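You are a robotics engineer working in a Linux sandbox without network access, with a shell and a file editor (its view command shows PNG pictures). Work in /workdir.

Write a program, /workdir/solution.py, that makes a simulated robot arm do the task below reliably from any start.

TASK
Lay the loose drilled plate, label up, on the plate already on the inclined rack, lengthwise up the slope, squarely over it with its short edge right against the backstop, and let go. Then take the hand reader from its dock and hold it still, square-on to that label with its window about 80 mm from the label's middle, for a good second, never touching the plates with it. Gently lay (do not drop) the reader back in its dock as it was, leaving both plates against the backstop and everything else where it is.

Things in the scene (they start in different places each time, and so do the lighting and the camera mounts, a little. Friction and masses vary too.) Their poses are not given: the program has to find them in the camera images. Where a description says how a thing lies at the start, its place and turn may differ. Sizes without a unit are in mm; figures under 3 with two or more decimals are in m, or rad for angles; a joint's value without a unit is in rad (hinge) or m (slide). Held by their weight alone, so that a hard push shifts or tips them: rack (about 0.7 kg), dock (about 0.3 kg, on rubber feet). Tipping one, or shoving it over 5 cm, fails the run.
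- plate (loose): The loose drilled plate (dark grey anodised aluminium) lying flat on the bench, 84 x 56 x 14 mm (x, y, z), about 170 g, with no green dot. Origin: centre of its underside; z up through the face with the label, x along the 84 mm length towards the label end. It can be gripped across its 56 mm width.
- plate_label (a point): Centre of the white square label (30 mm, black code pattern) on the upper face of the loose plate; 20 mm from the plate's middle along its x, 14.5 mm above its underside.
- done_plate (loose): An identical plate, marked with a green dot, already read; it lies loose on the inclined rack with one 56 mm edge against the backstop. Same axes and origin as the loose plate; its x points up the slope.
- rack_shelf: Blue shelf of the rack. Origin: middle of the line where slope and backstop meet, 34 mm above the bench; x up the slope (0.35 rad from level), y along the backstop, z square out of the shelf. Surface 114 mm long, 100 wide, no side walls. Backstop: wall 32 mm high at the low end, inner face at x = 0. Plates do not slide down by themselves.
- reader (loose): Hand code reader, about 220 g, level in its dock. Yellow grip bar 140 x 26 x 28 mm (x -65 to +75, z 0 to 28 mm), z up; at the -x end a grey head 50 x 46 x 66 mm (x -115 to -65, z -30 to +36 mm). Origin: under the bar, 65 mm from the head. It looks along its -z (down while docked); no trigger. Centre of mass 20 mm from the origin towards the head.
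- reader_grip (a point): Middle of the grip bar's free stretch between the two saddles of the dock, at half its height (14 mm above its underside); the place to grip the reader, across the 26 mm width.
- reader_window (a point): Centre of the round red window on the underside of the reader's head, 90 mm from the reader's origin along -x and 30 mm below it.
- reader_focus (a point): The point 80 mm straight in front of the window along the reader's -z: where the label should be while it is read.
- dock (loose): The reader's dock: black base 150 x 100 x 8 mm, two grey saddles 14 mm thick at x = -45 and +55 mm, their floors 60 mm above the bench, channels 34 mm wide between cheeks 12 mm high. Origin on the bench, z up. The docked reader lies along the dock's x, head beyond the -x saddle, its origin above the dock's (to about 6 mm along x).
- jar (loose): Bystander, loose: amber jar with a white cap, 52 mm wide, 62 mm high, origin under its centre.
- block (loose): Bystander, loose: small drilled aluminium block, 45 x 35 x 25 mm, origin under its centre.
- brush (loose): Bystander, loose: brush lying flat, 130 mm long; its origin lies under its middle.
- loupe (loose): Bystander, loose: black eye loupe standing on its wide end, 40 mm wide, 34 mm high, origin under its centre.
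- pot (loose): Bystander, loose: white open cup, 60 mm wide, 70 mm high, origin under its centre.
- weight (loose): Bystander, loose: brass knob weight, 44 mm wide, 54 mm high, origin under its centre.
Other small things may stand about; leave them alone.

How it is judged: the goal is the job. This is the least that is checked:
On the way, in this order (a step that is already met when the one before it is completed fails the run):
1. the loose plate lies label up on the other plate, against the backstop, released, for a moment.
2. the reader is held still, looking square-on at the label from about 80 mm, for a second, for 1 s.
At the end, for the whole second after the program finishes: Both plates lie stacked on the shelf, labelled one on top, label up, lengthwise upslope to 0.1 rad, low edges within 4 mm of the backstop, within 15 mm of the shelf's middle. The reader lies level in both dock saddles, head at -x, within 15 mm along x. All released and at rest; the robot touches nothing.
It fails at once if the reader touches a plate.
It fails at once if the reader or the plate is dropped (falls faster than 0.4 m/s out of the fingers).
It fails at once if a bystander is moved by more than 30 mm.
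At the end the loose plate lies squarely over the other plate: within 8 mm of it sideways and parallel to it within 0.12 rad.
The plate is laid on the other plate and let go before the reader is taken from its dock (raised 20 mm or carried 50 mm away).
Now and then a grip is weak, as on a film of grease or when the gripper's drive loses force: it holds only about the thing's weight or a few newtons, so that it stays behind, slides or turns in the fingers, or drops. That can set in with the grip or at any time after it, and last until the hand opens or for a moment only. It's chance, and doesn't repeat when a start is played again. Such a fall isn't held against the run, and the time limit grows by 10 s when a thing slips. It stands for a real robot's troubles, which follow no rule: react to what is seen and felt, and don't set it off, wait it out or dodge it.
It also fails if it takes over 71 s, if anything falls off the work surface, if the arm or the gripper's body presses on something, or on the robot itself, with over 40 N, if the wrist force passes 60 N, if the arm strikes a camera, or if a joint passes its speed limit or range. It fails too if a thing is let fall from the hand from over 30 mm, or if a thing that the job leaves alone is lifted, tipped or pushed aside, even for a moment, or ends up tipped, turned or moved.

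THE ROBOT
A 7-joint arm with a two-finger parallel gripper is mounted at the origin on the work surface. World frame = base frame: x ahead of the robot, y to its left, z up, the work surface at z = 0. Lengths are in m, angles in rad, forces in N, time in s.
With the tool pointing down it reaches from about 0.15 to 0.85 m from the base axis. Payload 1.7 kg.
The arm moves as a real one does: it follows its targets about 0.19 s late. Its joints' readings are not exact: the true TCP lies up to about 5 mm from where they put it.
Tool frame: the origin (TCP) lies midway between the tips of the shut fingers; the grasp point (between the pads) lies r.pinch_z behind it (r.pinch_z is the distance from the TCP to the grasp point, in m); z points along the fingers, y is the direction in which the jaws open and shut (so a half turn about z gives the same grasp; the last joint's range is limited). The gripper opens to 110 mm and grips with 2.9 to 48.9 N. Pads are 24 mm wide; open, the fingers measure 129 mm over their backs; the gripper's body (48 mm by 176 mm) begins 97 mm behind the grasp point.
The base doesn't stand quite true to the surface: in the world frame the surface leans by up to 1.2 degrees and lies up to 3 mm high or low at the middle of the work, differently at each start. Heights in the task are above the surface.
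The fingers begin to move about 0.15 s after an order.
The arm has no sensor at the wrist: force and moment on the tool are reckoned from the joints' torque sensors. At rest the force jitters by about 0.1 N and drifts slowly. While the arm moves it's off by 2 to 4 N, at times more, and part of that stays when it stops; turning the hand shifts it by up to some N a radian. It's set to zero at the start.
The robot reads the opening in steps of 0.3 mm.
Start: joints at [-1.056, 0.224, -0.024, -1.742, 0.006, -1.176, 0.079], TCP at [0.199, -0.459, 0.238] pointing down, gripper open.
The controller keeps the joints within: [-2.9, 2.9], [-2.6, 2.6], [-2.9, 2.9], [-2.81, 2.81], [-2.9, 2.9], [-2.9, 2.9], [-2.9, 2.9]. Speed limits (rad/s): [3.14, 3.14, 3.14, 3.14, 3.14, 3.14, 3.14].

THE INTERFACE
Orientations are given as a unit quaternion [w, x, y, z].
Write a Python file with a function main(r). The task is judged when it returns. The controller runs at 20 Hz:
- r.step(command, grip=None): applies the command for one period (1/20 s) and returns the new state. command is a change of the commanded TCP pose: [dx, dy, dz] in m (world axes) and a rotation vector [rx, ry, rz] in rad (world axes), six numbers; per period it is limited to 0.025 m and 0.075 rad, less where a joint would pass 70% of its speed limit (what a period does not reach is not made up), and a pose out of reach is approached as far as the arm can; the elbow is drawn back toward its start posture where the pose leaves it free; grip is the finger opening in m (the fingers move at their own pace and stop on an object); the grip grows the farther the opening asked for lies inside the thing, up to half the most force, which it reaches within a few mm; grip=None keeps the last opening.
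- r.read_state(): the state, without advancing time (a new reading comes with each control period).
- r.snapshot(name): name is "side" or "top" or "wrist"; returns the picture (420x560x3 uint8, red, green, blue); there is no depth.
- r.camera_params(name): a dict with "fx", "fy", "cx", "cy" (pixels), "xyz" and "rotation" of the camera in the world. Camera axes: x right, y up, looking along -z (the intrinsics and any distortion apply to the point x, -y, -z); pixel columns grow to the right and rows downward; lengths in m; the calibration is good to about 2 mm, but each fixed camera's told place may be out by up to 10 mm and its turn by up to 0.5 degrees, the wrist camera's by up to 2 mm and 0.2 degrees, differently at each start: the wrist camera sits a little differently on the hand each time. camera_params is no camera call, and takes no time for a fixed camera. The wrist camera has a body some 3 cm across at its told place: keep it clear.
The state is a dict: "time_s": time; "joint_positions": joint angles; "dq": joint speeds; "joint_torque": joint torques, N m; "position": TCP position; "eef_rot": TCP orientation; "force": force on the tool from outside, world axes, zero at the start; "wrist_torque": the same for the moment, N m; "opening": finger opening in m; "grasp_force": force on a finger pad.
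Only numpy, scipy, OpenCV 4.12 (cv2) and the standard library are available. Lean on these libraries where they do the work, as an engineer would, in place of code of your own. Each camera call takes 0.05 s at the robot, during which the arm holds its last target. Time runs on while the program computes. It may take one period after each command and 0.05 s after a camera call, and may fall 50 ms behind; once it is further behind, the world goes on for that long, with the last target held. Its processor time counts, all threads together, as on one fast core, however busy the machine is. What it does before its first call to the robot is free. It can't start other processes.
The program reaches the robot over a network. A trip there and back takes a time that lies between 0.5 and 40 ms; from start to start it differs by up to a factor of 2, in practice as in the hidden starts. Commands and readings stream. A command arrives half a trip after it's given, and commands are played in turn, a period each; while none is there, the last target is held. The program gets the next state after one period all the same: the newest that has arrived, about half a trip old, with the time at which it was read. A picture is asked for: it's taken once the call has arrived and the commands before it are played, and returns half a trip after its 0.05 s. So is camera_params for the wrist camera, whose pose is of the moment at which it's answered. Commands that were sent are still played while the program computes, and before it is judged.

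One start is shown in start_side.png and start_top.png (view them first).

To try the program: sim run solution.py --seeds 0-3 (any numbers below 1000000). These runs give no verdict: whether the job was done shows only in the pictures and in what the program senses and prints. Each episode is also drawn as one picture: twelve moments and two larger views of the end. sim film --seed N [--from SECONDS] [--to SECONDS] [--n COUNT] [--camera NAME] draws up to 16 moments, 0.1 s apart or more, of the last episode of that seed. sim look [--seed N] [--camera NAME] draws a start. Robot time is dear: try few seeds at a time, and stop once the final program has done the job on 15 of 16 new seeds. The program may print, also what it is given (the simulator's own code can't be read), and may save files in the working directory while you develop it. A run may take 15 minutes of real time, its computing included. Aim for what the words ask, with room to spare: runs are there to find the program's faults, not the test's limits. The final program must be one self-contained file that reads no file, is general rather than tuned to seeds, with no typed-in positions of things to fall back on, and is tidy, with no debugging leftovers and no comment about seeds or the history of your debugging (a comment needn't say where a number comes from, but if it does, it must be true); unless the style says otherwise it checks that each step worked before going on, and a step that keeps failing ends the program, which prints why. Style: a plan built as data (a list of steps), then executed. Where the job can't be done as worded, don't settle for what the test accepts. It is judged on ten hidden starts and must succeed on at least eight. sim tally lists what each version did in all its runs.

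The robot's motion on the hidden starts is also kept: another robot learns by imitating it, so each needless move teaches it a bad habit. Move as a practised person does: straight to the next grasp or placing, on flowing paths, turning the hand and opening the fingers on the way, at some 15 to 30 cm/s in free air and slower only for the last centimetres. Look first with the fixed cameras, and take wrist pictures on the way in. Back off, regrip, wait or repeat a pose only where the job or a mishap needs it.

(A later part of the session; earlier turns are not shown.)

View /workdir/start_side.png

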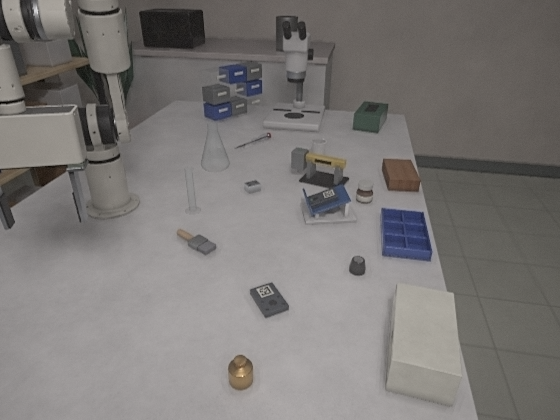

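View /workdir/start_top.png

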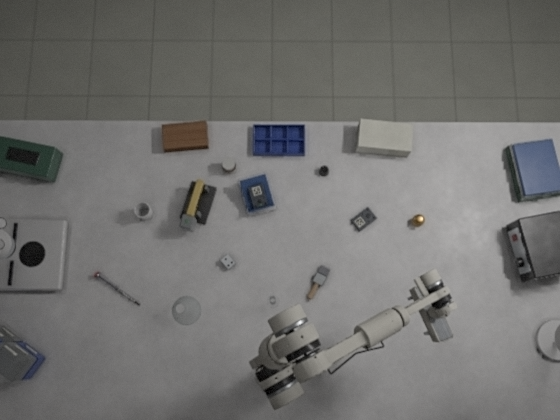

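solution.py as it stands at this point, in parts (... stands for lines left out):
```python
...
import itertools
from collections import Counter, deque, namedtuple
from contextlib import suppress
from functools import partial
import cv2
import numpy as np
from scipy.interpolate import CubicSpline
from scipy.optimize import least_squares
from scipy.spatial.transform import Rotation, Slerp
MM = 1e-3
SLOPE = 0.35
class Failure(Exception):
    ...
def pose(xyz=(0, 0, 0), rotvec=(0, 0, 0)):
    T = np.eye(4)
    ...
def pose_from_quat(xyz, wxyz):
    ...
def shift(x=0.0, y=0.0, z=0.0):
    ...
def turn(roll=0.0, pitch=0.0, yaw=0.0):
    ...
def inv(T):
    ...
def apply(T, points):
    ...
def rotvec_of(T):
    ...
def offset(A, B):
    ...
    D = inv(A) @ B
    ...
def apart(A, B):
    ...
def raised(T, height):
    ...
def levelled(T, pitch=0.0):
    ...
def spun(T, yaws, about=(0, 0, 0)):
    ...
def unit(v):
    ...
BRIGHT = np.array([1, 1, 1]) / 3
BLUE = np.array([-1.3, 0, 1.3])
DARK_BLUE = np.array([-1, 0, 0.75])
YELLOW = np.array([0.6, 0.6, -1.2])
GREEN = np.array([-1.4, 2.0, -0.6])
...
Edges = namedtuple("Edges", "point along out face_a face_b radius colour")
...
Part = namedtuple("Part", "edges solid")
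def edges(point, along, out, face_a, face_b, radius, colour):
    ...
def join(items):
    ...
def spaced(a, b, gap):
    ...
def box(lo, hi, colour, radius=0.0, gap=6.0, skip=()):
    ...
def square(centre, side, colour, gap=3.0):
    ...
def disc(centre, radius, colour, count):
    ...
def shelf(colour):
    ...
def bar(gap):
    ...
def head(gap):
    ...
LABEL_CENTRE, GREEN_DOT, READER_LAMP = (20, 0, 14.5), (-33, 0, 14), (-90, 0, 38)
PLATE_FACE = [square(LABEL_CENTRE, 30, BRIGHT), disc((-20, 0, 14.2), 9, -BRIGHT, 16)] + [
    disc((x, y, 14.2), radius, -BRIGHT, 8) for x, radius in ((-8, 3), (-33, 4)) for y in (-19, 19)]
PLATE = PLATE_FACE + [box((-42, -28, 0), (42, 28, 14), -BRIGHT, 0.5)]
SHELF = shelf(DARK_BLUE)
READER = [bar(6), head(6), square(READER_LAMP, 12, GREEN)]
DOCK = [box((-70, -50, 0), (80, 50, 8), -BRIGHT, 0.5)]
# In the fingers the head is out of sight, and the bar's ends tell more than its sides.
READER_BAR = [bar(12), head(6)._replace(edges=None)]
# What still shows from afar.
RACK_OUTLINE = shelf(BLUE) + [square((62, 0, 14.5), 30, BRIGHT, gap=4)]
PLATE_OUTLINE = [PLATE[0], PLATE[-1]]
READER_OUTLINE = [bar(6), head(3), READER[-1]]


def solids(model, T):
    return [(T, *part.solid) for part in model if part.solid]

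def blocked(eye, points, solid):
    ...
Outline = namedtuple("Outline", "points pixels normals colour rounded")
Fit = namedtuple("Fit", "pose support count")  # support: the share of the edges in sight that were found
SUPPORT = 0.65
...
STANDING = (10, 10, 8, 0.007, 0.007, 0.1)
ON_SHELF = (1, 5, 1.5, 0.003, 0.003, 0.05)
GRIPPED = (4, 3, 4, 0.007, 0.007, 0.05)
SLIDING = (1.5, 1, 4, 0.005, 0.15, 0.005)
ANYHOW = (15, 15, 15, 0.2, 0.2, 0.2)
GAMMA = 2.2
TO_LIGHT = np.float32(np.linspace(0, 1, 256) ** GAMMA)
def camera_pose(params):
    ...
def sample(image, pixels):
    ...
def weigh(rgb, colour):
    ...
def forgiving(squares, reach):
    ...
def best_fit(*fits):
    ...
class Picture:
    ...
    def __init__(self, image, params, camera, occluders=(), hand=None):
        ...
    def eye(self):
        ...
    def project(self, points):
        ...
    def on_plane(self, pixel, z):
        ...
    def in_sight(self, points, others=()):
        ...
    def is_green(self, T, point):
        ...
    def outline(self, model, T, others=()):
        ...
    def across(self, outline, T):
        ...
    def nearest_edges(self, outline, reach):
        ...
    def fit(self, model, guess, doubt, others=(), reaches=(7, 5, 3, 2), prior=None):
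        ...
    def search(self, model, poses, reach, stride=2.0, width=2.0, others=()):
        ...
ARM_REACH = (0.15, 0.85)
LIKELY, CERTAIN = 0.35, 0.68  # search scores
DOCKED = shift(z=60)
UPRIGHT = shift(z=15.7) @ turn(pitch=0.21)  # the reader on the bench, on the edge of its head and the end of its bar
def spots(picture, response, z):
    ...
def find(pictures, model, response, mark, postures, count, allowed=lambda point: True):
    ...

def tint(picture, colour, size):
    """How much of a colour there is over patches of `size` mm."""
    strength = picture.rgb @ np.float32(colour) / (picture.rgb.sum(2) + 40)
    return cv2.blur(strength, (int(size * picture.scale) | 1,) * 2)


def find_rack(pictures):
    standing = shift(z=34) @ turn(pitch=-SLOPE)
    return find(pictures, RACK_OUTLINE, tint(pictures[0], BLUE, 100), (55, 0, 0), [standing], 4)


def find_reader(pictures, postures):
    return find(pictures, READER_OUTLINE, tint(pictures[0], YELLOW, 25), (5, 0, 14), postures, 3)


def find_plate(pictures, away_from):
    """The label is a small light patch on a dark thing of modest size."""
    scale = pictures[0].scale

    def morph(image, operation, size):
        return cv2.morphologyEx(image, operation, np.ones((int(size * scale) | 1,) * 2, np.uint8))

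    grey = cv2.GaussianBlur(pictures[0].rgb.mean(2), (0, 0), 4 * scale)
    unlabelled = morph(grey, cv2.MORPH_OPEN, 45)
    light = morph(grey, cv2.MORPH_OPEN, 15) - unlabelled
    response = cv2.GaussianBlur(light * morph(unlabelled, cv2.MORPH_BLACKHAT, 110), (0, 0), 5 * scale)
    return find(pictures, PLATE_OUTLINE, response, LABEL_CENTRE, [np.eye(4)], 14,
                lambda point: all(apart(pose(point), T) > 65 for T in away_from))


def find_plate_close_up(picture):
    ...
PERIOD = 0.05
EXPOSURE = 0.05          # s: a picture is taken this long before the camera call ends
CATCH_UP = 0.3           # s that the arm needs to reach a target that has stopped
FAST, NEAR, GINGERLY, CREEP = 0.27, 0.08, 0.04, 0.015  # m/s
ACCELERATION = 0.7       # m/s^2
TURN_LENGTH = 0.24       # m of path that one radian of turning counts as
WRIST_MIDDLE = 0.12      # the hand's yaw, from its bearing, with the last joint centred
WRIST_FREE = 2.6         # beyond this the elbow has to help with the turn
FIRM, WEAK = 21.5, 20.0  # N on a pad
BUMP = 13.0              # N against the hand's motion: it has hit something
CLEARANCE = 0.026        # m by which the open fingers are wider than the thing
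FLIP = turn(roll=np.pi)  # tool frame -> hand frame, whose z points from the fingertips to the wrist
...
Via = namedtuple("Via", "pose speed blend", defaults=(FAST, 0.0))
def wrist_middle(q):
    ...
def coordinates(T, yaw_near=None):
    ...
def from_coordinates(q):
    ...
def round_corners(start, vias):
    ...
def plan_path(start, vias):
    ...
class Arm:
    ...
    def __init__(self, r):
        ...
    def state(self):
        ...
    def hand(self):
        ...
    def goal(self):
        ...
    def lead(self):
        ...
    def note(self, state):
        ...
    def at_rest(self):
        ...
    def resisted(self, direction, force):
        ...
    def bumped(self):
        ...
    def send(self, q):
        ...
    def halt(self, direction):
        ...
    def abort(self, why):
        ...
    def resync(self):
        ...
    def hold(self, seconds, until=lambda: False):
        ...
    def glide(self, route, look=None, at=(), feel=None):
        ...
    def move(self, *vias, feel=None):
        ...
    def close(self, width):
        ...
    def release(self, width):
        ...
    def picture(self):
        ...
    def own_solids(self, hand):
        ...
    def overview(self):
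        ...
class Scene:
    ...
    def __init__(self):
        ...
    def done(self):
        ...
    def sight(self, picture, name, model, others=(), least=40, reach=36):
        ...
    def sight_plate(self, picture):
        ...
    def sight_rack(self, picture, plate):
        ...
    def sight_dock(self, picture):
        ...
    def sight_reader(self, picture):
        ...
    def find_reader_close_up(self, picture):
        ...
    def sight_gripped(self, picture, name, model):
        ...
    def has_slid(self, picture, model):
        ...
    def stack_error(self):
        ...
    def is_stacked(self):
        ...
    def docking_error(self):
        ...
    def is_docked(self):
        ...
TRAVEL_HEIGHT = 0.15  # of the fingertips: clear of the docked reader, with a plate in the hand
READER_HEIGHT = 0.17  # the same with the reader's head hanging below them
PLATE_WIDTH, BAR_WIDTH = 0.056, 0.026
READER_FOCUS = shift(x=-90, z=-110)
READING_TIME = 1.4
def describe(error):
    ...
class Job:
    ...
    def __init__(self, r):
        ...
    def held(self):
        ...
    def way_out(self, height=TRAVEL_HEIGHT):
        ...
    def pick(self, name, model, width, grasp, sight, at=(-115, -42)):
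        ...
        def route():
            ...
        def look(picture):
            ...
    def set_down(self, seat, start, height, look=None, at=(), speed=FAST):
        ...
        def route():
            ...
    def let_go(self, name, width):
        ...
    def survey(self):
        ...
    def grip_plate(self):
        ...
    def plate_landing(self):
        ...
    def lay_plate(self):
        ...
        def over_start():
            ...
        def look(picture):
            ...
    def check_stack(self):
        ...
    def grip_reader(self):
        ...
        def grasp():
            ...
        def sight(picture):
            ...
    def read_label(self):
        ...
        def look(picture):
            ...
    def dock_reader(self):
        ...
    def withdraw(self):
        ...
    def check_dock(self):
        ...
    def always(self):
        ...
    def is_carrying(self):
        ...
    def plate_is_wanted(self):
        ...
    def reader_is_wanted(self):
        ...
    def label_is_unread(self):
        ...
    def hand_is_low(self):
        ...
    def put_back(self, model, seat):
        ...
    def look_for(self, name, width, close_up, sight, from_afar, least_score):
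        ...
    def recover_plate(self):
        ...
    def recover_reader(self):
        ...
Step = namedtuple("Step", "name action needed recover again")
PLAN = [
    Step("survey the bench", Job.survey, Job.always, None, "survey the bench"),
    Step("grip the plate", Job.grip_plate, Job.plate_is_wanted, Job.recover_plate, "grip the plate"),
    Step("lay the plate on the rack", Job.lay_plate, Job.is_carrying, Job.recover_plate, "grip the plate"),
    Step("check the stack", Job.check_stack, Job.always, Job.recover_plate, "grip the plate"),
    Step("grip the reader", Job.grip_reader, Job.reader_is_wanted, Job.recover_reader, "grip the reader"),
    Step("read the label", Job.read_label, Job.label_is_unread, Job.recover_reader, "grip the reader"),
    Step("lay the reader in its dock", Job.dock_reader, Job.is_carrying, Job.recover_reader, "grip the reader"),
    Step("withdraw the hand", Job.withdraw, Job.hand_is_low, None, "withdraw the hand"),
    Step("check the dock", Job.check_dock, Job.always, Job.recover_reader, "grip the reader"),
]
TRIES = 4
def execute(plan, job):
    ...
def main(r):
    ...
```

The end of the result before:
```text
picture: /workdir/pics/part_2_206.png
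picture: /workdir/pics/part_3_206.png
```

```bash
cd /workdir && cat probe2.py; ls data | grep -v '^r_' | head -80 | tr '\n' ' '; sim --help 2>&1 | head -30
```

```text
import pickle
def main(r):
    p=r.camera_params('top')
    with open('data/side_%.0f.pkl'%(p['xyz'][0]*1e6),'wb') as f: pickle.dump((r.snapshot('side'),r.camera_params('side')),f)
    print('%.0f'%(p['xyz'][0]*1e6))
dockset.pkl keys.txt lt_100.png lt_101.png lt_102.png lt_103.png lt_104.png lt_105.png lt_106.png lt_107.png lt_108.png lt_109.png lt_110.png lt_111.png lt_112.png lt_113.png lt_114.png lt_115.png lt_116.png lt_117.png lt_118.png lt_119.png lt_120.png lt_121.png lt_122.png lt_123.png lt_124.png lt_125.png lt_126.png lt_127.png p1_81635124.pkl p1_84575311.pkl s_0_73324235.pkl s_0_81635124.pkl s_0_84191624.pkl s_0_84575311.pkl s_4_69297076.pkl s_4_75586260.pkl s_4_78792268.pkl s_4_80940281.pkl s_8_73076758.pkl s_8_73202497.pkl s_8_83105905.pkl s_8_86181006.pkl side_100982.pkl side_101993.pkl side_103945.pkl side_109603.pkl side_113662.pkl side_115785.pkl side_115911.pkl side_117345.pkl side_119570.pkl side_125299.pkl side_125894.pkl side_130347.pkl side_131095.pkl side_132305.pkl side_133369.pkl side_140374.pkl side_147927.pkl side_148333.pkl side_154447.pkl side_156103.pkl side_189409.pkl side_75851.pkl side_76481.pkl side_78860.pkl side_83911.pkl side_93525.pkl side_97338.pkl side_97518.pkl top_100982.pkl top_101993.pkl top_103945.pkl top_109603.pkl top_113662.pkl top_115785.pkl top_115911.pkl top_117345.pkl usage: sim [-h] {run,look,film,tally} ...

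positional arguments:
  {run,look,film,tally}

options:
  -h, --help            show this help message and exit
```

```bash
cd /workdir && cat > probe3.py <<'E'
import pickle
def main(r):
    p=r.camera_params('top')
    shots=[(r.snapshot(n),r.camera_params(n)) for n in ('top','side')]
    with open('data/v_%.0f.pkl'%(p['xyz'][0]*1e6),'wb') as f: pickle.dump(shots,f)
    print('key %.0f'%(p['xyz'][0]*1e6))
E
sim run probe3.py --seeds 206,300-329 > probe3.log; grep -E "^seed [0-9]+:|key" probe3.log | paste - - | awk '{print $2,$NF}' | tr -d : > data/keys3.txt; head -3 probe3.log; head -3 data/keys.txt
cat > a14.py <<'E'
import pickle,sys,glob,os,numpy as np,cv2,importlib,time
def views(S):
    V={}
    for f in sorted(glob.glob('data/top_*.pkl')):
        k=f[9:-4]; V[k]=[pickle.load(open(f,'rb')),pickle.load(open('data/side_%s.pkl'%k,'rb'))]
    for f in sorted(glob.glob('data/v_*.pkl')): V[f[7:-4]]=pickle.load(open(f,'rb'))
    for f in sorted(glob.glob('data/r_*.pkl')):
        k=f[7:-4].split('_')[0]
        if k in V: continue
        d=pickle.load(open(f,'rb'))
        if 'cams' in d and d['pics'][1][0]=='side': V[k]=[(d['pics'][i][1],d['cams'][i][0]) for i in (0,1)]
    return V
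if __name__=='__main__':
    S=importlib.import_module(sys.argv[1]); cv2.setNumThreads(1)
    V=views(S); pickle.dump(V,open('data/views.pkl','wb')); t=[]; res={}
    for k,v in V.items():
        P=[S.Picture(im,p,S.camera_pose(p)) for im,p in v]; t0=time.process_time()
        a=S.find_rack(P); b=S.find_reader(P,[S.DOCKED]); c=S.find_plate(P,[a[1]@S.shift(x=50),b[1]])
        res[k]=(a,b,c)
        print(k.ljust(7),*['%.2f (%.2f %.2f %5.2f)'%(s,T[0,3],T[1,3],np.arctan2(T[1,0],T[0,0])) for s,T in (a,b,c)],'%.2f'%(time.process_time()-t0))
    pickle.dump(res,open('data/res_%s.pkl'%sys.argv[1],'wb'))
E
python3 a14.py solution | sort -k2; grep ^206 data/keys3.txt
```

```text
seed 206: ran (1.47 s)
  peaks (forces smoothed over 0.04 s; joint_speed as a share of its limit): {'wrist_N': 0.02, 'joint_speed': 0.0}
  printed:
100 154447
101 76481
102 113662
89914   0.36 (0.89 -0.02  3.14) 0.51 (0.52 0.25  0.21) 0.86 (0.58 -0.25  1.52) 0.25
93686   0.54 (0.45 0.31 -0.05) 0.54 (0.54 0.08  0.10) 0.89 (0.61 -0.21 -0.47) 0.28
97518   0.55 (0.43 -0.29  0.26) 0.58 (0.51 0.38  0.21) 0.92 (0.54 0.03 -1.26) 0.26
92137   0.56 (0.42 0.27 -0.31) 0.70 (0.52 -0.40 -0.26) 0.85 (0.41 0.12  0.79) 0.22
78860   0.61 (0.55 0.36 -0.31) 0.67 (0.48 -0.21 -0.16) 0.88 (0.50 0.01  0.47) 0.24
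84545   0.63 (0.47 -0.29  0.10) 0.56 (0.52 -0.13 -0.15) 0.83 (0.59 0.23 -0.69) 0.24
92447   0.65 (0.64 0.17  0.00) 0.63 (0.51 -0.32  0.26) 0.88 (0.61 -0.06  0.36) 0.16
83911   0.67 (0.51 -0.36 -0.05) 0.56 (0.53 0.37 -0.26) 0.84 (0.56 0.05  2.62) 0.26
98513   0.69 (0.51 -0.03  0.05) 0.55 (0.60 0.38  0.10) 0.91 (0.55 -0.35 -2.98) 0.18
93525   0.69 (0.56 -0.05 -0.21) 0.57 (0.52 0.32  0.21) 0.89 (0.61 -0.31  1.57) 0.24
97338   0.72 (0.46 -0.34 -0.10) 0.58 (0.58 -0.01  0.21) 0.85 (0.50 0.27 -2.26) 0.21
75851   0.73 (0.42 -0.25  0.00) 0.55 (0.58 0.31  0.05) 0.88 (0.63 0.07  2.62) 0.22
76481   0.73 (0.48 -0.28  0.05) 0.59 (0.67 -0.07 -0.10) 0.80 (0.68 0.17  0.95) 0.21
87003   0.73 (0.49 -0.04  0.05) 0.63 (0.52 -0.42 -0.31) 0.90 (0.48 0.36 -1.21) 0.20
77903   0.75 (0.57 -0.27 -0.21) 0.64 (0.60 -0.05  0.21) 0.85 (0.56 0.29 -2.52) 0.18
155077  0.45 (0.39 0.30 -0.16) 0.58 (0.64 -0.23 -0.05) 0.80 (0.48 -0.03  2.62) 0.27
116032  0.48 (0.45 0.28 -0.16) 0.60 (0.57 -0.00  0.11) 0.89 (0.54 -0.33 -2.09) 0.26
153740  0.48 (0.50 0.34  0.26) 0.54 (0.60 0.13 -0.42) 0.88 (0.58 -0.21  2.67) 0.24
135177  0.50 (0.43 0.31  0.16) 0.60 (0.50 -0.41  0.15) 0.82 (0.50 -0.04  1.36) 0.25
122007  0.50 (0.44 0.32 -0.26) 0.66 (0.61 -0.28 -0.05) 0.85 (0.59 -0.06  1.15) 0.26
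130347  0.50 (0.51 -0.37  0.26) 0.61 (0.59 -0.04  0.05) 0.89 (0.47 0.23 -0.95) 0.27
125299  0.51 (0.51 0.23  0.36) 0.46 (0.52 -0.25  0.31) 0.92 (0.59 -0.06 -0.95) 0.25
109327  0.51 (0.51 0.33 -0.31) 0.57 (0.62 0.09 -0.41) 0.91 (0.64 -0.31  2.52) 0.24
147384  0.52 (0.43 0.33  0.16) 0.67 (0.45 -0.35  0.21) 0.88 (0.59 0.02  2.78) 0.24
112233  0.52 (0.43 0.41  0.16) 0.53 (0.51 0.07 -0.31) 0.89 (0.60 -0.17  1.00) 0.24
109603  0.52 (0.55 0.32 -0.21) 0.64 (0.53 -0.03  0.31) 0.91 (0.52 -0.17 -2.26) 0.25
115719  0.53 (0.41 0.28 -0.11) 0.64 (0.61 -0.04  0.21) 0.88 (0.61 -0.18  1.00) 0.25
156103  0.53 (0.43 0.38 -0.26) 0.58 (0.52 -0.29 -0.10) 0.84 (0.52 0.11  1.10) 0.26
150710  0.53 (0.49 0.23  0.21) 0.66 (0.56 -0.41 -0.05) 0.89 (0.62 0.03 -1.88) 0.25
132305  0.53 (0.53 0.21 -0.10) 0.67 (0.59 -0.04 -0.10) 0.91 (0.44 -0.18 -2.31) 0.27
129695  0.53 (0.54 0.33  0.16) 0.57 (0.49 -0.37 -0.31) 0.87 (0.60 0.04  2.93) 0.27
115911  0.54 (0.44 0.22  0.05) 0.65 (0.64 -0.11 -0.10) 0.90 (0.48 -0.29 -2.19) 0.24
148333  0.55 (0.48 0.26  0.10) 0.56 (0.62 0.03 -0.11) 0.95 (0.59 -0.41  2.14) 0.24
128913  0.55 (0.54 0.32 -0.31) 0.60 (0.55 -0.05 -0.26) 0.92 (0.60 -0.22 -1.31) 0.24
104205  0.56 (0.47 0.22  0.00) 0.57 (0.50 -0.27  0.16) 0.89 (0.61 -0.02  0.31) 0.26
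117345  0.58 (0.57 0.07  0.21) 0.58 (0.60 -0.24 -0.10) 0.82 (0.49 0.21 -0.90) 0.30
121066  0.59 (0.45 -0.07  0.10) 0.63 (0.52 -0.41 -0.36) 0.76 (0.58 0.24 -0.10) 0.34
132666  0.59 (0.49 -0.28  0.31) 0.53 (0.45 0.26  0.26) 0.84 (0.51 -0.10 -0.64) 0.24
172043  0.59 (0.55 0.26 -0.26) 0.61 (0.45 -0.24  0.10) 0.83 (0.60 0.01  1.15) 0.24
169728  0.60 (0.44 -0.39 -0.10) 0.57 (0.56 0.29 -0.21) 0.82 (0.53 -0.06  2.52) 0.25
140374  0.60 (0.62 0.29 -0.21) 0.62 (0.63 0.07 -0.16) 0.94 (0.58 -0.24 -0.84) 0.19
137503  0.61 (0.42 0.02 -0.31) 0.63 (0.66 -0.17  0.05) 0.88 (0.63 0.25 -1.93) 0.26
131095  0.61 (0.43 0.09  0.00) 0.59 (0.66 0.24  0.00) 0.93 (0.62 -0.22 -2.14) 0.25
145264  0.61 (0.55 -0.29  0.26) 0.60 (0.53 -0.09  0.21) 0.86 (0.62 0.38 -1.15) 0.24
155483  0.62 (0.52 -0.04  0.21) 0.55 (0.52 -0.25 -0.15) 0.84 (0.64 0.30 -0.47) 0.25
125894  0.62 (0.55 0.06  0.05) 0.59 (0.58 -0.27 -0.26) 0.84 (0.51 0.35 -0.21) 0.23
133369  0.62 (0.56 0.10 -0.26) 0.61 (0.60 0.35 -0.36) 0.90 (0.47 -0.35  1.99) 0.18
189409  0.62 (0.64 0.12  0.16) 0.60 (0.52 0.43  0.05) 0.93 (0.63 -0.29  0.05) 0.19
113662  0.63 (0.61 -0.09 -0.11) 0.63 (0.54 -0.34  0.05) 0.84 (0.51 0.39 -0.89) 0.26
107303  0.64 (0.44 0.00  0.31) 0.61 (0.52 0.34  0.00) 0.94 (0.45 -0.37  2.19) 0.19
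139198  0.65 (0.45 0.08  0.00) 0.54 (0.59 -0.17 -0.05) 0.79 (0.56 0.37  2.09) 0.18
170289  0.65 (0.51 -0.23 -0.26) 0.57 (0.56 -0.08  0.21) 0.75 (0.60 0.34  0.31) 0.19
147582  0.66 (0.56 0.05 -0.16) 0.71 (0.48 -0.28  0.10) 0.84 (0.62 0.31  2.98) 0.20
100982  0.67 (0.48 -0.17 -0.21) 0.54 (0.51 0.19 -0.36) 0.88 (0.64 -0.01 -2.62) 0.25
126483  0.68 (0.44 -0.11  0.10) 0.65 (0.54 -0.32 -0.16) 0.91 (0.58 0.25 -2.26) 0.20
119570  0.68 (0.57 -0.27  0.16) 0.62 (0.56 -0.04  0.31) 0.70 (0.68 0.20  1.73) 0.24
138670  0.69 (0.42 -0.08  0.16) 0.64 (0.54 -0.33  0.36) 0.91 (0.49 0.34 -1.62) 0.19
145859  0.69 (0.43 -0.22  0.31) 0.58 (0.58 0.03 -0.31) 0.91 (0.61 0.34 -1.93) 0.22
128370  0.69 (0.48 -0.42  0.05) 0.55 (0.53 0.38 -0.16) 0.82 (0.62 0.05  2.21) 0.27
154447  0.69 (0.49 -0.42 -0.31) 0.57 (0.52 0.34  0.26) 0.86 (0.62 0.01  0.16) 0.25
147927  0.70 (0.42 -0.33  0.10) 0.57 (0.50 0.15  0.36) 0.92 (0.58 -0.16 -1.47) 0.20
101993  0.71 (0.43 -0.23 -0.10) 0.65 (0.45 0.37 -0.05) 0.86 (0.45 -0.00  1.88) 0.19
115785  0.73 (0.58 -0.09  0.16) 0.53 (0.67 0.15 -0.15) 0.88 (0.49 -0.35  1.99) 0.20
164553  0.74 (0.39 -0.29  0.10) 0.56 (0.58 0.40  0.16) 0.91 (0.65 -0.03 -0.95) 0.20
145691  0.74 (0.44 -0.27  0.21) 0.55 (0.59 0.11  0.26) 0.81 (0.61 0.37  1.15) 0.21
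148031  0.74 (0.48 -0.27  0.10) 0.60 (0.54 0.30  0.26) 0.88 (0.60 -0.03  0.37) 0.21
114740  0.74 (0.51 -0.21 -0.16) 0.61 (0.62 0.26 -0.42) 0.87 (0.63 -0.04  2.36) 0.20
143370  0.74 (0.56 -0.34 -0.16) 0.52 (0.68 -0.02  0.21) 0.83 (0.51 0.22  3.04) 0.21
103945  0.77 (0.47 -0.30  0.26) 0.58 (0.47 0.36  0.00) 0.93 (0.53 0.11 -1.67) 0.19
206 89914
```

```bash
cd /workdir && cat > a15.py <<'E'
import pickle,sys,numpy as np,cv2,itertools
import solution as S
V=pickle.load(open('data/views.pkl','rb')); t=[]
for k in ('89914','155077','116032'):
    P=[S.Picture(im,p,S.camera_pose(p)) for im,p in V[k]]; p=P[0]
    r=S.tint(p,S.BLUE,100); im=V[k][0][0].copy()
    rr=cv2.cvtColor(np.uint8(np.clip(r*600,0,255)),cv2.COLOR_GRAY2RGB)
    for n,x in enumerate(itertools.islice(S.spots(p,r,.053),6)):
        print(k,x.round(2)); cv2.putText(rr,str(n),tuple(np.int32(p.project(x))),0,.4,(255,0,0))
    t.append(np.hstack([cv2.resize(x[90:330,40:520],None,fx=2,fy=2) for x in (np.uint8(np.clip(im*1.4,0,255)),rr)]))
cv2.imwrite('z.png',np.vstack(t)[...,::-1])
E
python3 a15.py
```

View /workdir/z.png

```text
89914 [ 0.81 -0.01  0.05]
89914 [0.03 0.85 0.05]
89914 [ 0.15 -0.6   0.05]
89914 [ 0.57 -0.26  0.05]
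89914 [ 0.37 -0.14  0.05]
89914 [0.35 0.21 0.05]
155077 [0.03 0.84 0.05]
155077 [0.46 0.29 0.05]
155077 [ 0.43 -0.16  0.05]
155077 [0.37 0.   0.05]
116032 [0.51 0.26 0.05]
116032 [0.04 0.85 0.05]
116032 [ 0.43 -0.14  0.05]
116032 [0.35 0.03 0.05]
```

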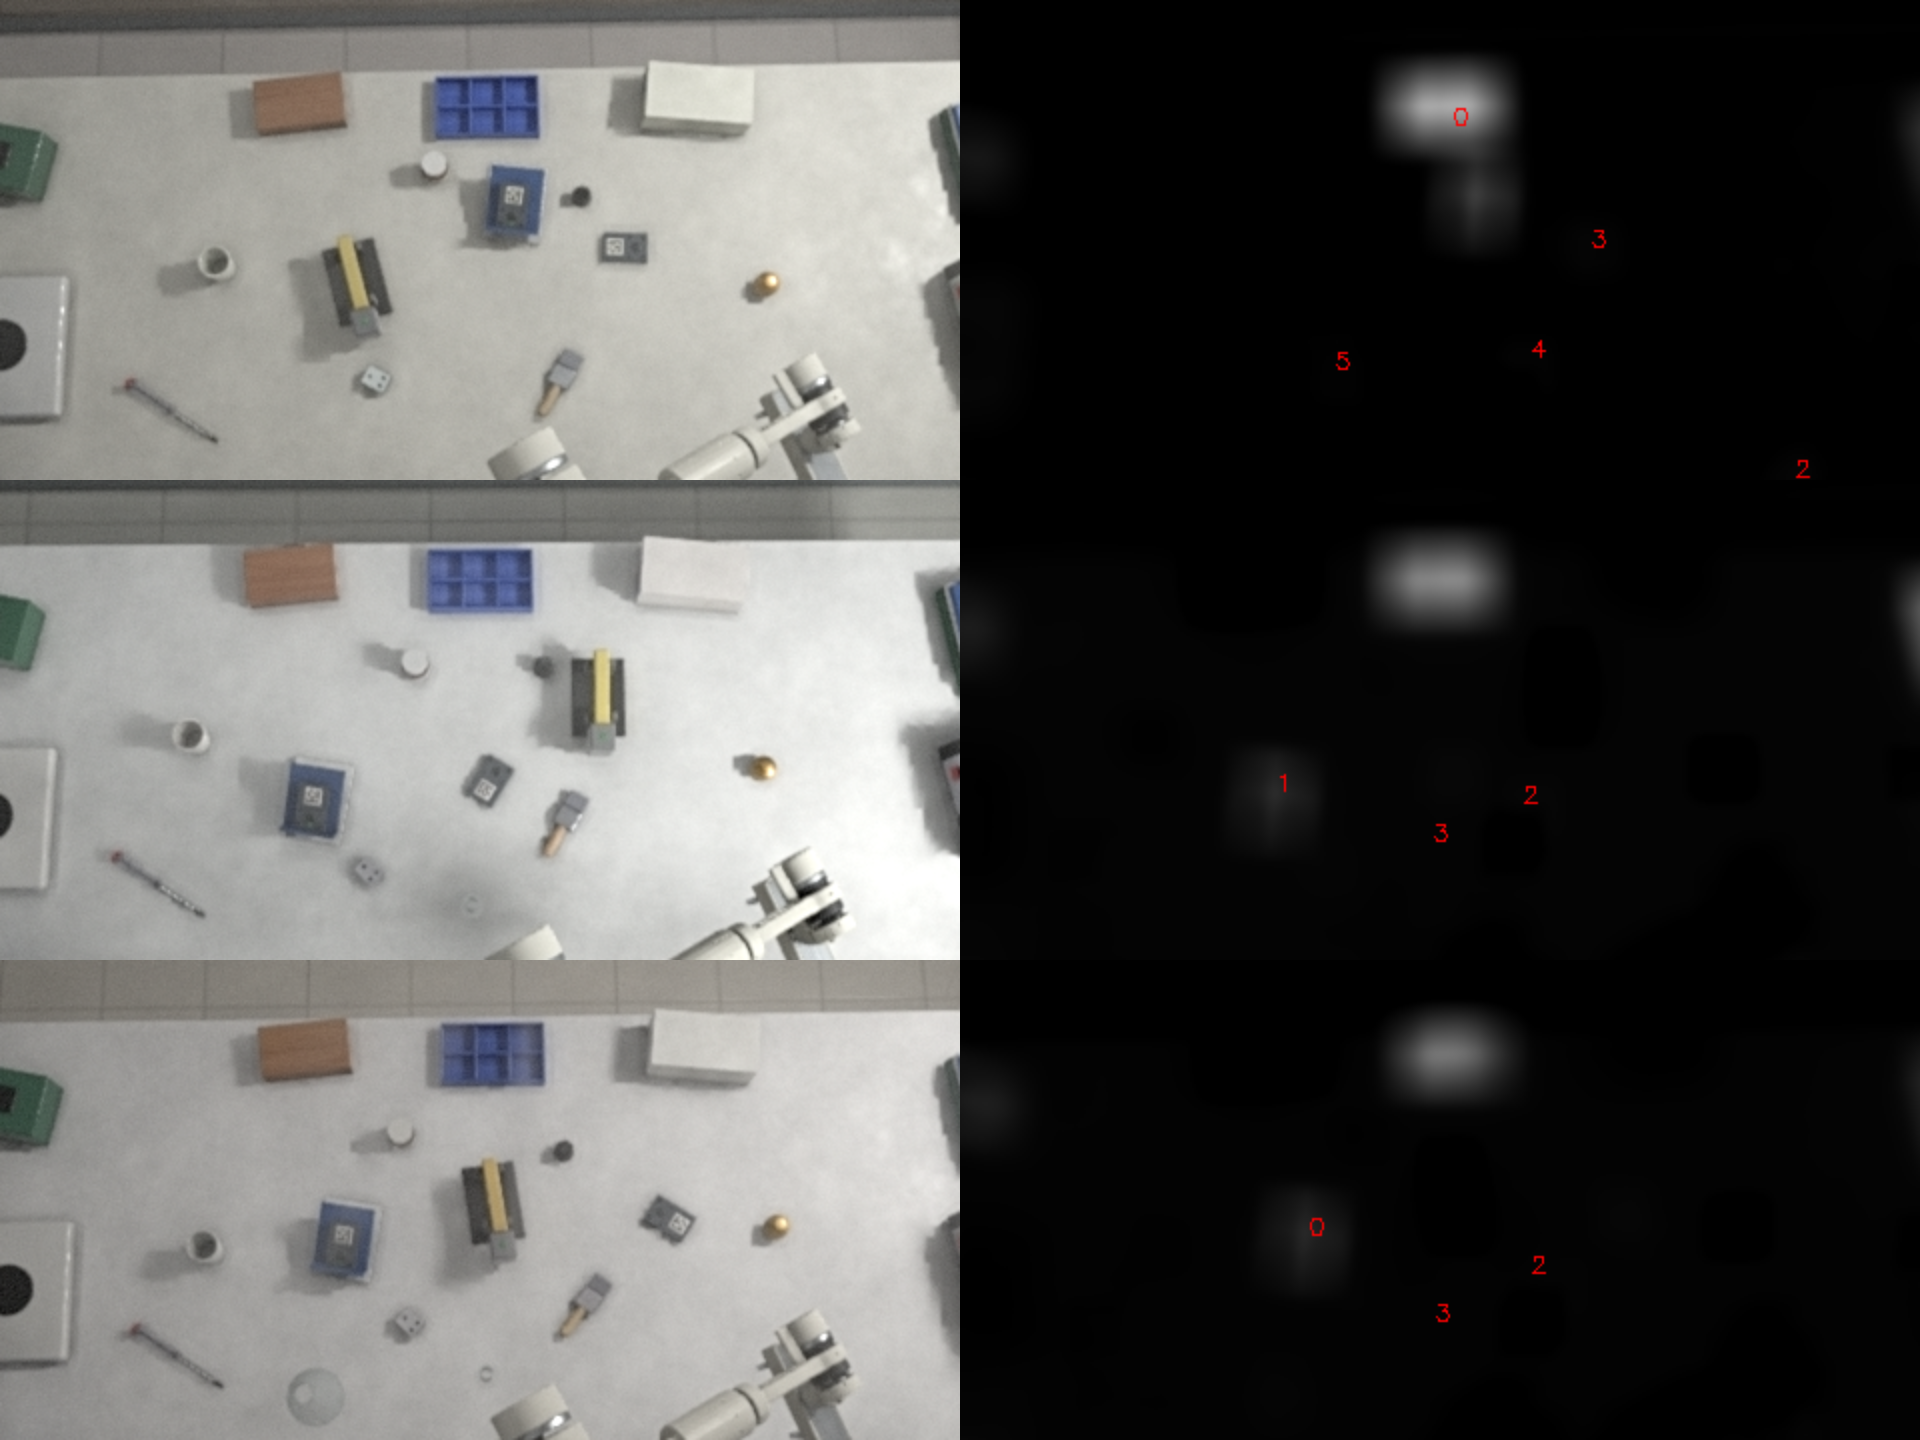

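```bash
cd /workdir && cp solution.py before.py && python3 a14.py before >/dev/null && python3 - <<'E'
s=open('solution.py').read()
def rep(a,b):
    global s
    assert s.count(a)==1,(a,s.count(a)); s=s.replace(a,b)
rep('''def find_rack(pictures):
    standing = shift(z=34) @ turn(pitch=-SLOPE)
    return find(pictures, RACK_OUTLINE, tint(pictures[0], BLUE, 100), (55, 0, 0), [standing], 4)
''','''def morph(picture, image, operation, size):
    return cv2.morphologyEx(image, operation, np.ones((int(size * picture.scale) | 1,) * 2, np.uint8))


def labels_on(picture, ground):
    """Responds to small light patches, weighed by ground(the grey image without such patches)."""
    grey = cv2.GaussianBlur(picture.rgb.mean(2), (0, 0), 4 * picture.scale)
    unlabelled = morph(picture, grey, cv2.MORPH_OPEN, 45)
    light = morph(picture, grey, cv2.MORPH_OPEN, 15) - unlabelled
    return cv2.GaussianBlur(light * ground(unlabelled), (0, 0), 5 * picture.scale)


def find_rack(pictures):
    """Other things are blue too, but the rack has a label in the middle."""
    response = labels_on(pictures[0], lambda _: tint(pictures[0], BLUE, 100))
    return find(pictures, RACK_OUTLINE, response, DONE_LABEL, [shift(z=34) @ turn(pitch=-SLOPE)], 4)
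''')
rep('''    """The label is a small light patch on a dark thing of modest size."""
    scale = pictures[0].scale

    def morph(image, operation, size):
        return cv2.morphologyEx(image, operation, np.ones((int(size * scale) | 1,) * 2, np.uint8))

    grey = cv2.GaussianBlur(pictures[0].rgb.mean(2), (0, 0), 4 * scale)
    unlabelled = morph(grey, cv2.MORPH_OPEN, 45)
    light = morph(grey, cv2.MORPH_OPEN, 15) - unlabelled
    response = cv2.GaussianBlur(light * morph(unlabelled, cv2.MORPH_BLACKHAT, 110), (0, 0), 5 * scale)
''','''    """The plate is a dark thing of modest size with a label on it."""
    response = labels_on(pictures[0], lambda grey: morph(pictures[0], grey, cv2.MORPH_BLACKHAT, 110))
''')
rep('''RACK_OUTLINE = shelf(BLUE) + [square((62, 0, 14.5), 30, BRIGHT, gap=4)]
''','''DONE_LABEL = np.add(LABEL_CENTRE, (42, 0, 0))  # on the shelf
RACK_OUTLINE = shelf(BLUE) + [square(DONE_LABEL, 30, BRIGHT, gap=4)]
''')
open('solution.py','w').write(s)
E
python3 a14.py solution | sort -k2 | head -8
cat > a16.py <<'E'
import pickle,numpy as np,itertools,solution as S
a=pickle.load(open('data/res_before.pkl','rb')); b=pickle.load(open('data/res_solution.pkl','rb')); V=pickle.load(open('data/views.pkl','rb'))
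print(len(a)); rat=[]
for k in a:
    for j in range(3):
        o,an=S.offset(a[k][j][1],b[k][j][1])
        if np.linalg.norm(o)>6 or abs(an[2])>.07: print(k,j,o.round(1),an.round(2),a[k][j][0],b[k][j][0])
    p=S.Picture(*V[k][0],S.camera_pose(V[k][0][1]))
    r=S.labels_on(p,lambda _: S.tint(p,S.BLUE,100)); L=S.apply(b[k][0][1],S.DONE_LABEL*1e-3)
    sp=list(itertools.islice(S.spots(p,r,L[2]),3)); v=[float(S.sample(r,p.project(x)[None,None])[0,0]) for x in sp]
    rat.append((round(v[0]/max(v[1],1e-6),1),round(np.linalg.norm(sp[0]-L)*1000,1),k))
print(sorted(rat)[:8], max(x[1] for x in rat))
E
python3 a16.py
```

```bash
cd /workdir && cat > a17.py <<'E'
import pickle,sys,glob,os,numpy as np
import solution as A
np.set_printoptions(precision=1,suppress=True,linewidth=200)
seen=set(); res=pickle.load(open('data/res_before.pkl','rb'))
for k in sorted(glob.glob('data/r_*_*.pkl'),key=lambda k:-os.path.getmtime(k)):
    key=k[7:-4].split('_')[0]
    d=pickle.load(open(k,'rb'))
    if key in seen or len(d['cams'])!=len(d['pics']): continue
    seen.add(key); sc=A.Scene(); sc.at=dict(zip(('shelf','reader','plate'),[x[1] for x in res[key]])); row=[]
    for (n,im,st),c in list(zip(d['pics'],d['cams']))[2:]:
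        hand=c[1]@A.inv(mount) if row or sc.in_hand is not None else A.pose_from_quat(st['position'],st['eef_rot'])@A.FLIP
        p=A.Picture(im,*c,hand)
        if sc.in_hand is None:
            if st['opening']>.06: sc.sight_plate(p)
            else:
                mount=A.inv(hand)@c[1]
                try: sc.sight_gripped(p,'plate',A.PLATE_FACE)
                except A.Failure: break
            continue
        if abs(st['opening']-.056)>.002: break
        held=hand@sc.in_hand; ok=sc.sight_rack(p,held); o=A.solids(A.PLATE,held); txt='%3.0f'%np.linalg.norm(A.offset(sc.done@A.shift(4,0,14),held)[0])
        n=len(p.outline(A.PLATE_FACE,sc.done,o).points); txt+=' %s n%2d'%('S' if ok else '-',n)
        if ok and n>=15: txt+=' %.2f'%p.fit(A.PLATE_FACE,p.search(A.PLATE_FACE,[sc.done],8,others=o)[1],A.ON_SHELF,o,(5,3,2),prior=sc.done).support
        row.append(txt.ljust(16))
    print(key.ljust(7),*row)
E
python3 a17.py
```

```text
93686   0.54 (0.45 0.31 -0.05) 0.54 (0.54 0.08  0.10) 0.89 (0.61 -0.21 -0.47) 0.25
97518   0.55 (0.43 -0.29  0.26) 0.58 (0.51 0.38  0.21) 0.92 (0.54 0.03 -1.26) 0.22
92137   0.56 (0.41 0.27 -0.31) 0.70 (0.52 -0.40 -0.26) 0.85 (0.41 0.12  0.79) 0.21
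78860   0.61 (0.55 0.36 -0.31) 0.67 (0.48 -0.21 -0.16) 0.88 (0.50 0.01  0.47) 0.21
89914   0.63 (0.62 -0.04 -0.15) 0.51 (0.52 0.25  0.21) 0.86 (0.58 -0.25  1.52) 0.22
84545   0.64 (0.47 -0.29  0.10) 0.56 (0.52 -0.13 -0.15) 0.83 (0.59 0.23 -0.69) 0.22
92447   0.65 (0.64 0.17  0.00) 0.63 (0.51 -0.32  0.26) 0.88 (0.61 -0.06  0.36) 0.15
83911   0.68 (0.51 -0.36 -0.05) 0.56 (0.53 0.37 -0.26) 0.84 (0.56 0.05  2.62) 0.22
69
130347 0 [ 348.1  248.8 -127.1] [-0.11 -0.   -0.29] 0.5021788 0.4377179
89914 0 [255.4  18.9 -93.2] [1.03 0.   2.81] 0.35693204 0.6297506
[(0.7, np.float64(4.1), '133369'), (0.7, np.float64(52.1), '130347'), (0.8, np.float64(454.1), '109327'), (0.8, np.float64(476.2), '154447'), (0.8, np.float64(504.0), '115719'), (0.8, np.float64(530.0), '128370'), (0.9, np.float64(259.2), '117345'), (0.9, np.float64(432.5), '116032')] 555.7
```

```text
78860   358 - n 0       
147927  214 - n 0        153 S n88 0.98   109 S n66 1.00  
125894  305 - n 0        186 S n88 0.92   143 S n88 0.95    57 S n 0       
125299  308 - n 0        191 S n81 0.91   152 S n88 0.97    54 S n10       
100982  204 - n 0        156 S n88 0.99   114 S n82 0.96    52 S n 0       
101993  234 - n 0        172 - n40        125 S n44 1.00    56 S n10       
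75851   364 - n 0        164 - n47        127 S n19 1.00    54 S n 0       
97338   616 - n 0        179 S n88 0.99   138 S n88 0.99    57 S n 0       
119570  472 - n 0        192 S n 5        140 S n46 0.96    48 S n10       
113662  503 - n 0        205 S n88 0.93   151 S n88 0.98    55 S n 0       
83911   422 - n 0        180 S n 6        141 S n56 1.00    55 S n 0       
103945  406 - n 0        181 S n88 0.95   130 S n88 0.98    56 S n10       
156103  275 - n 0        163 S n88 1.00   121 S n88 1.00    56 S n10       
92137   165 - n 6        151 S n83 0.71  
154447  450 - n 0        197 S n88 0.71   141 S n88 0.64    53 S n10       
76481   485 - n 0       
170289  583 - n 0       
145691  642 - n 0        184 S n48 0.96   139 S n65 0.97    58 S n10       
150710  236 - n 0        162 - n53        122 S n26 0.90    61 S n 0       
97518   322 - n 0        176 S n88 0.68   122 S n84 0.63    53 S n 0       
130347  592 - n 0        197 S n88 0.56   148 S n88 0.42    52 S n 0       
131095  349 - n 0        167 - n63        123 S n21 1.00    61 S n16 1.00  
87003   403 - n 0        189 S n88 0.92   142 S n88 0.95    55 S n10
```

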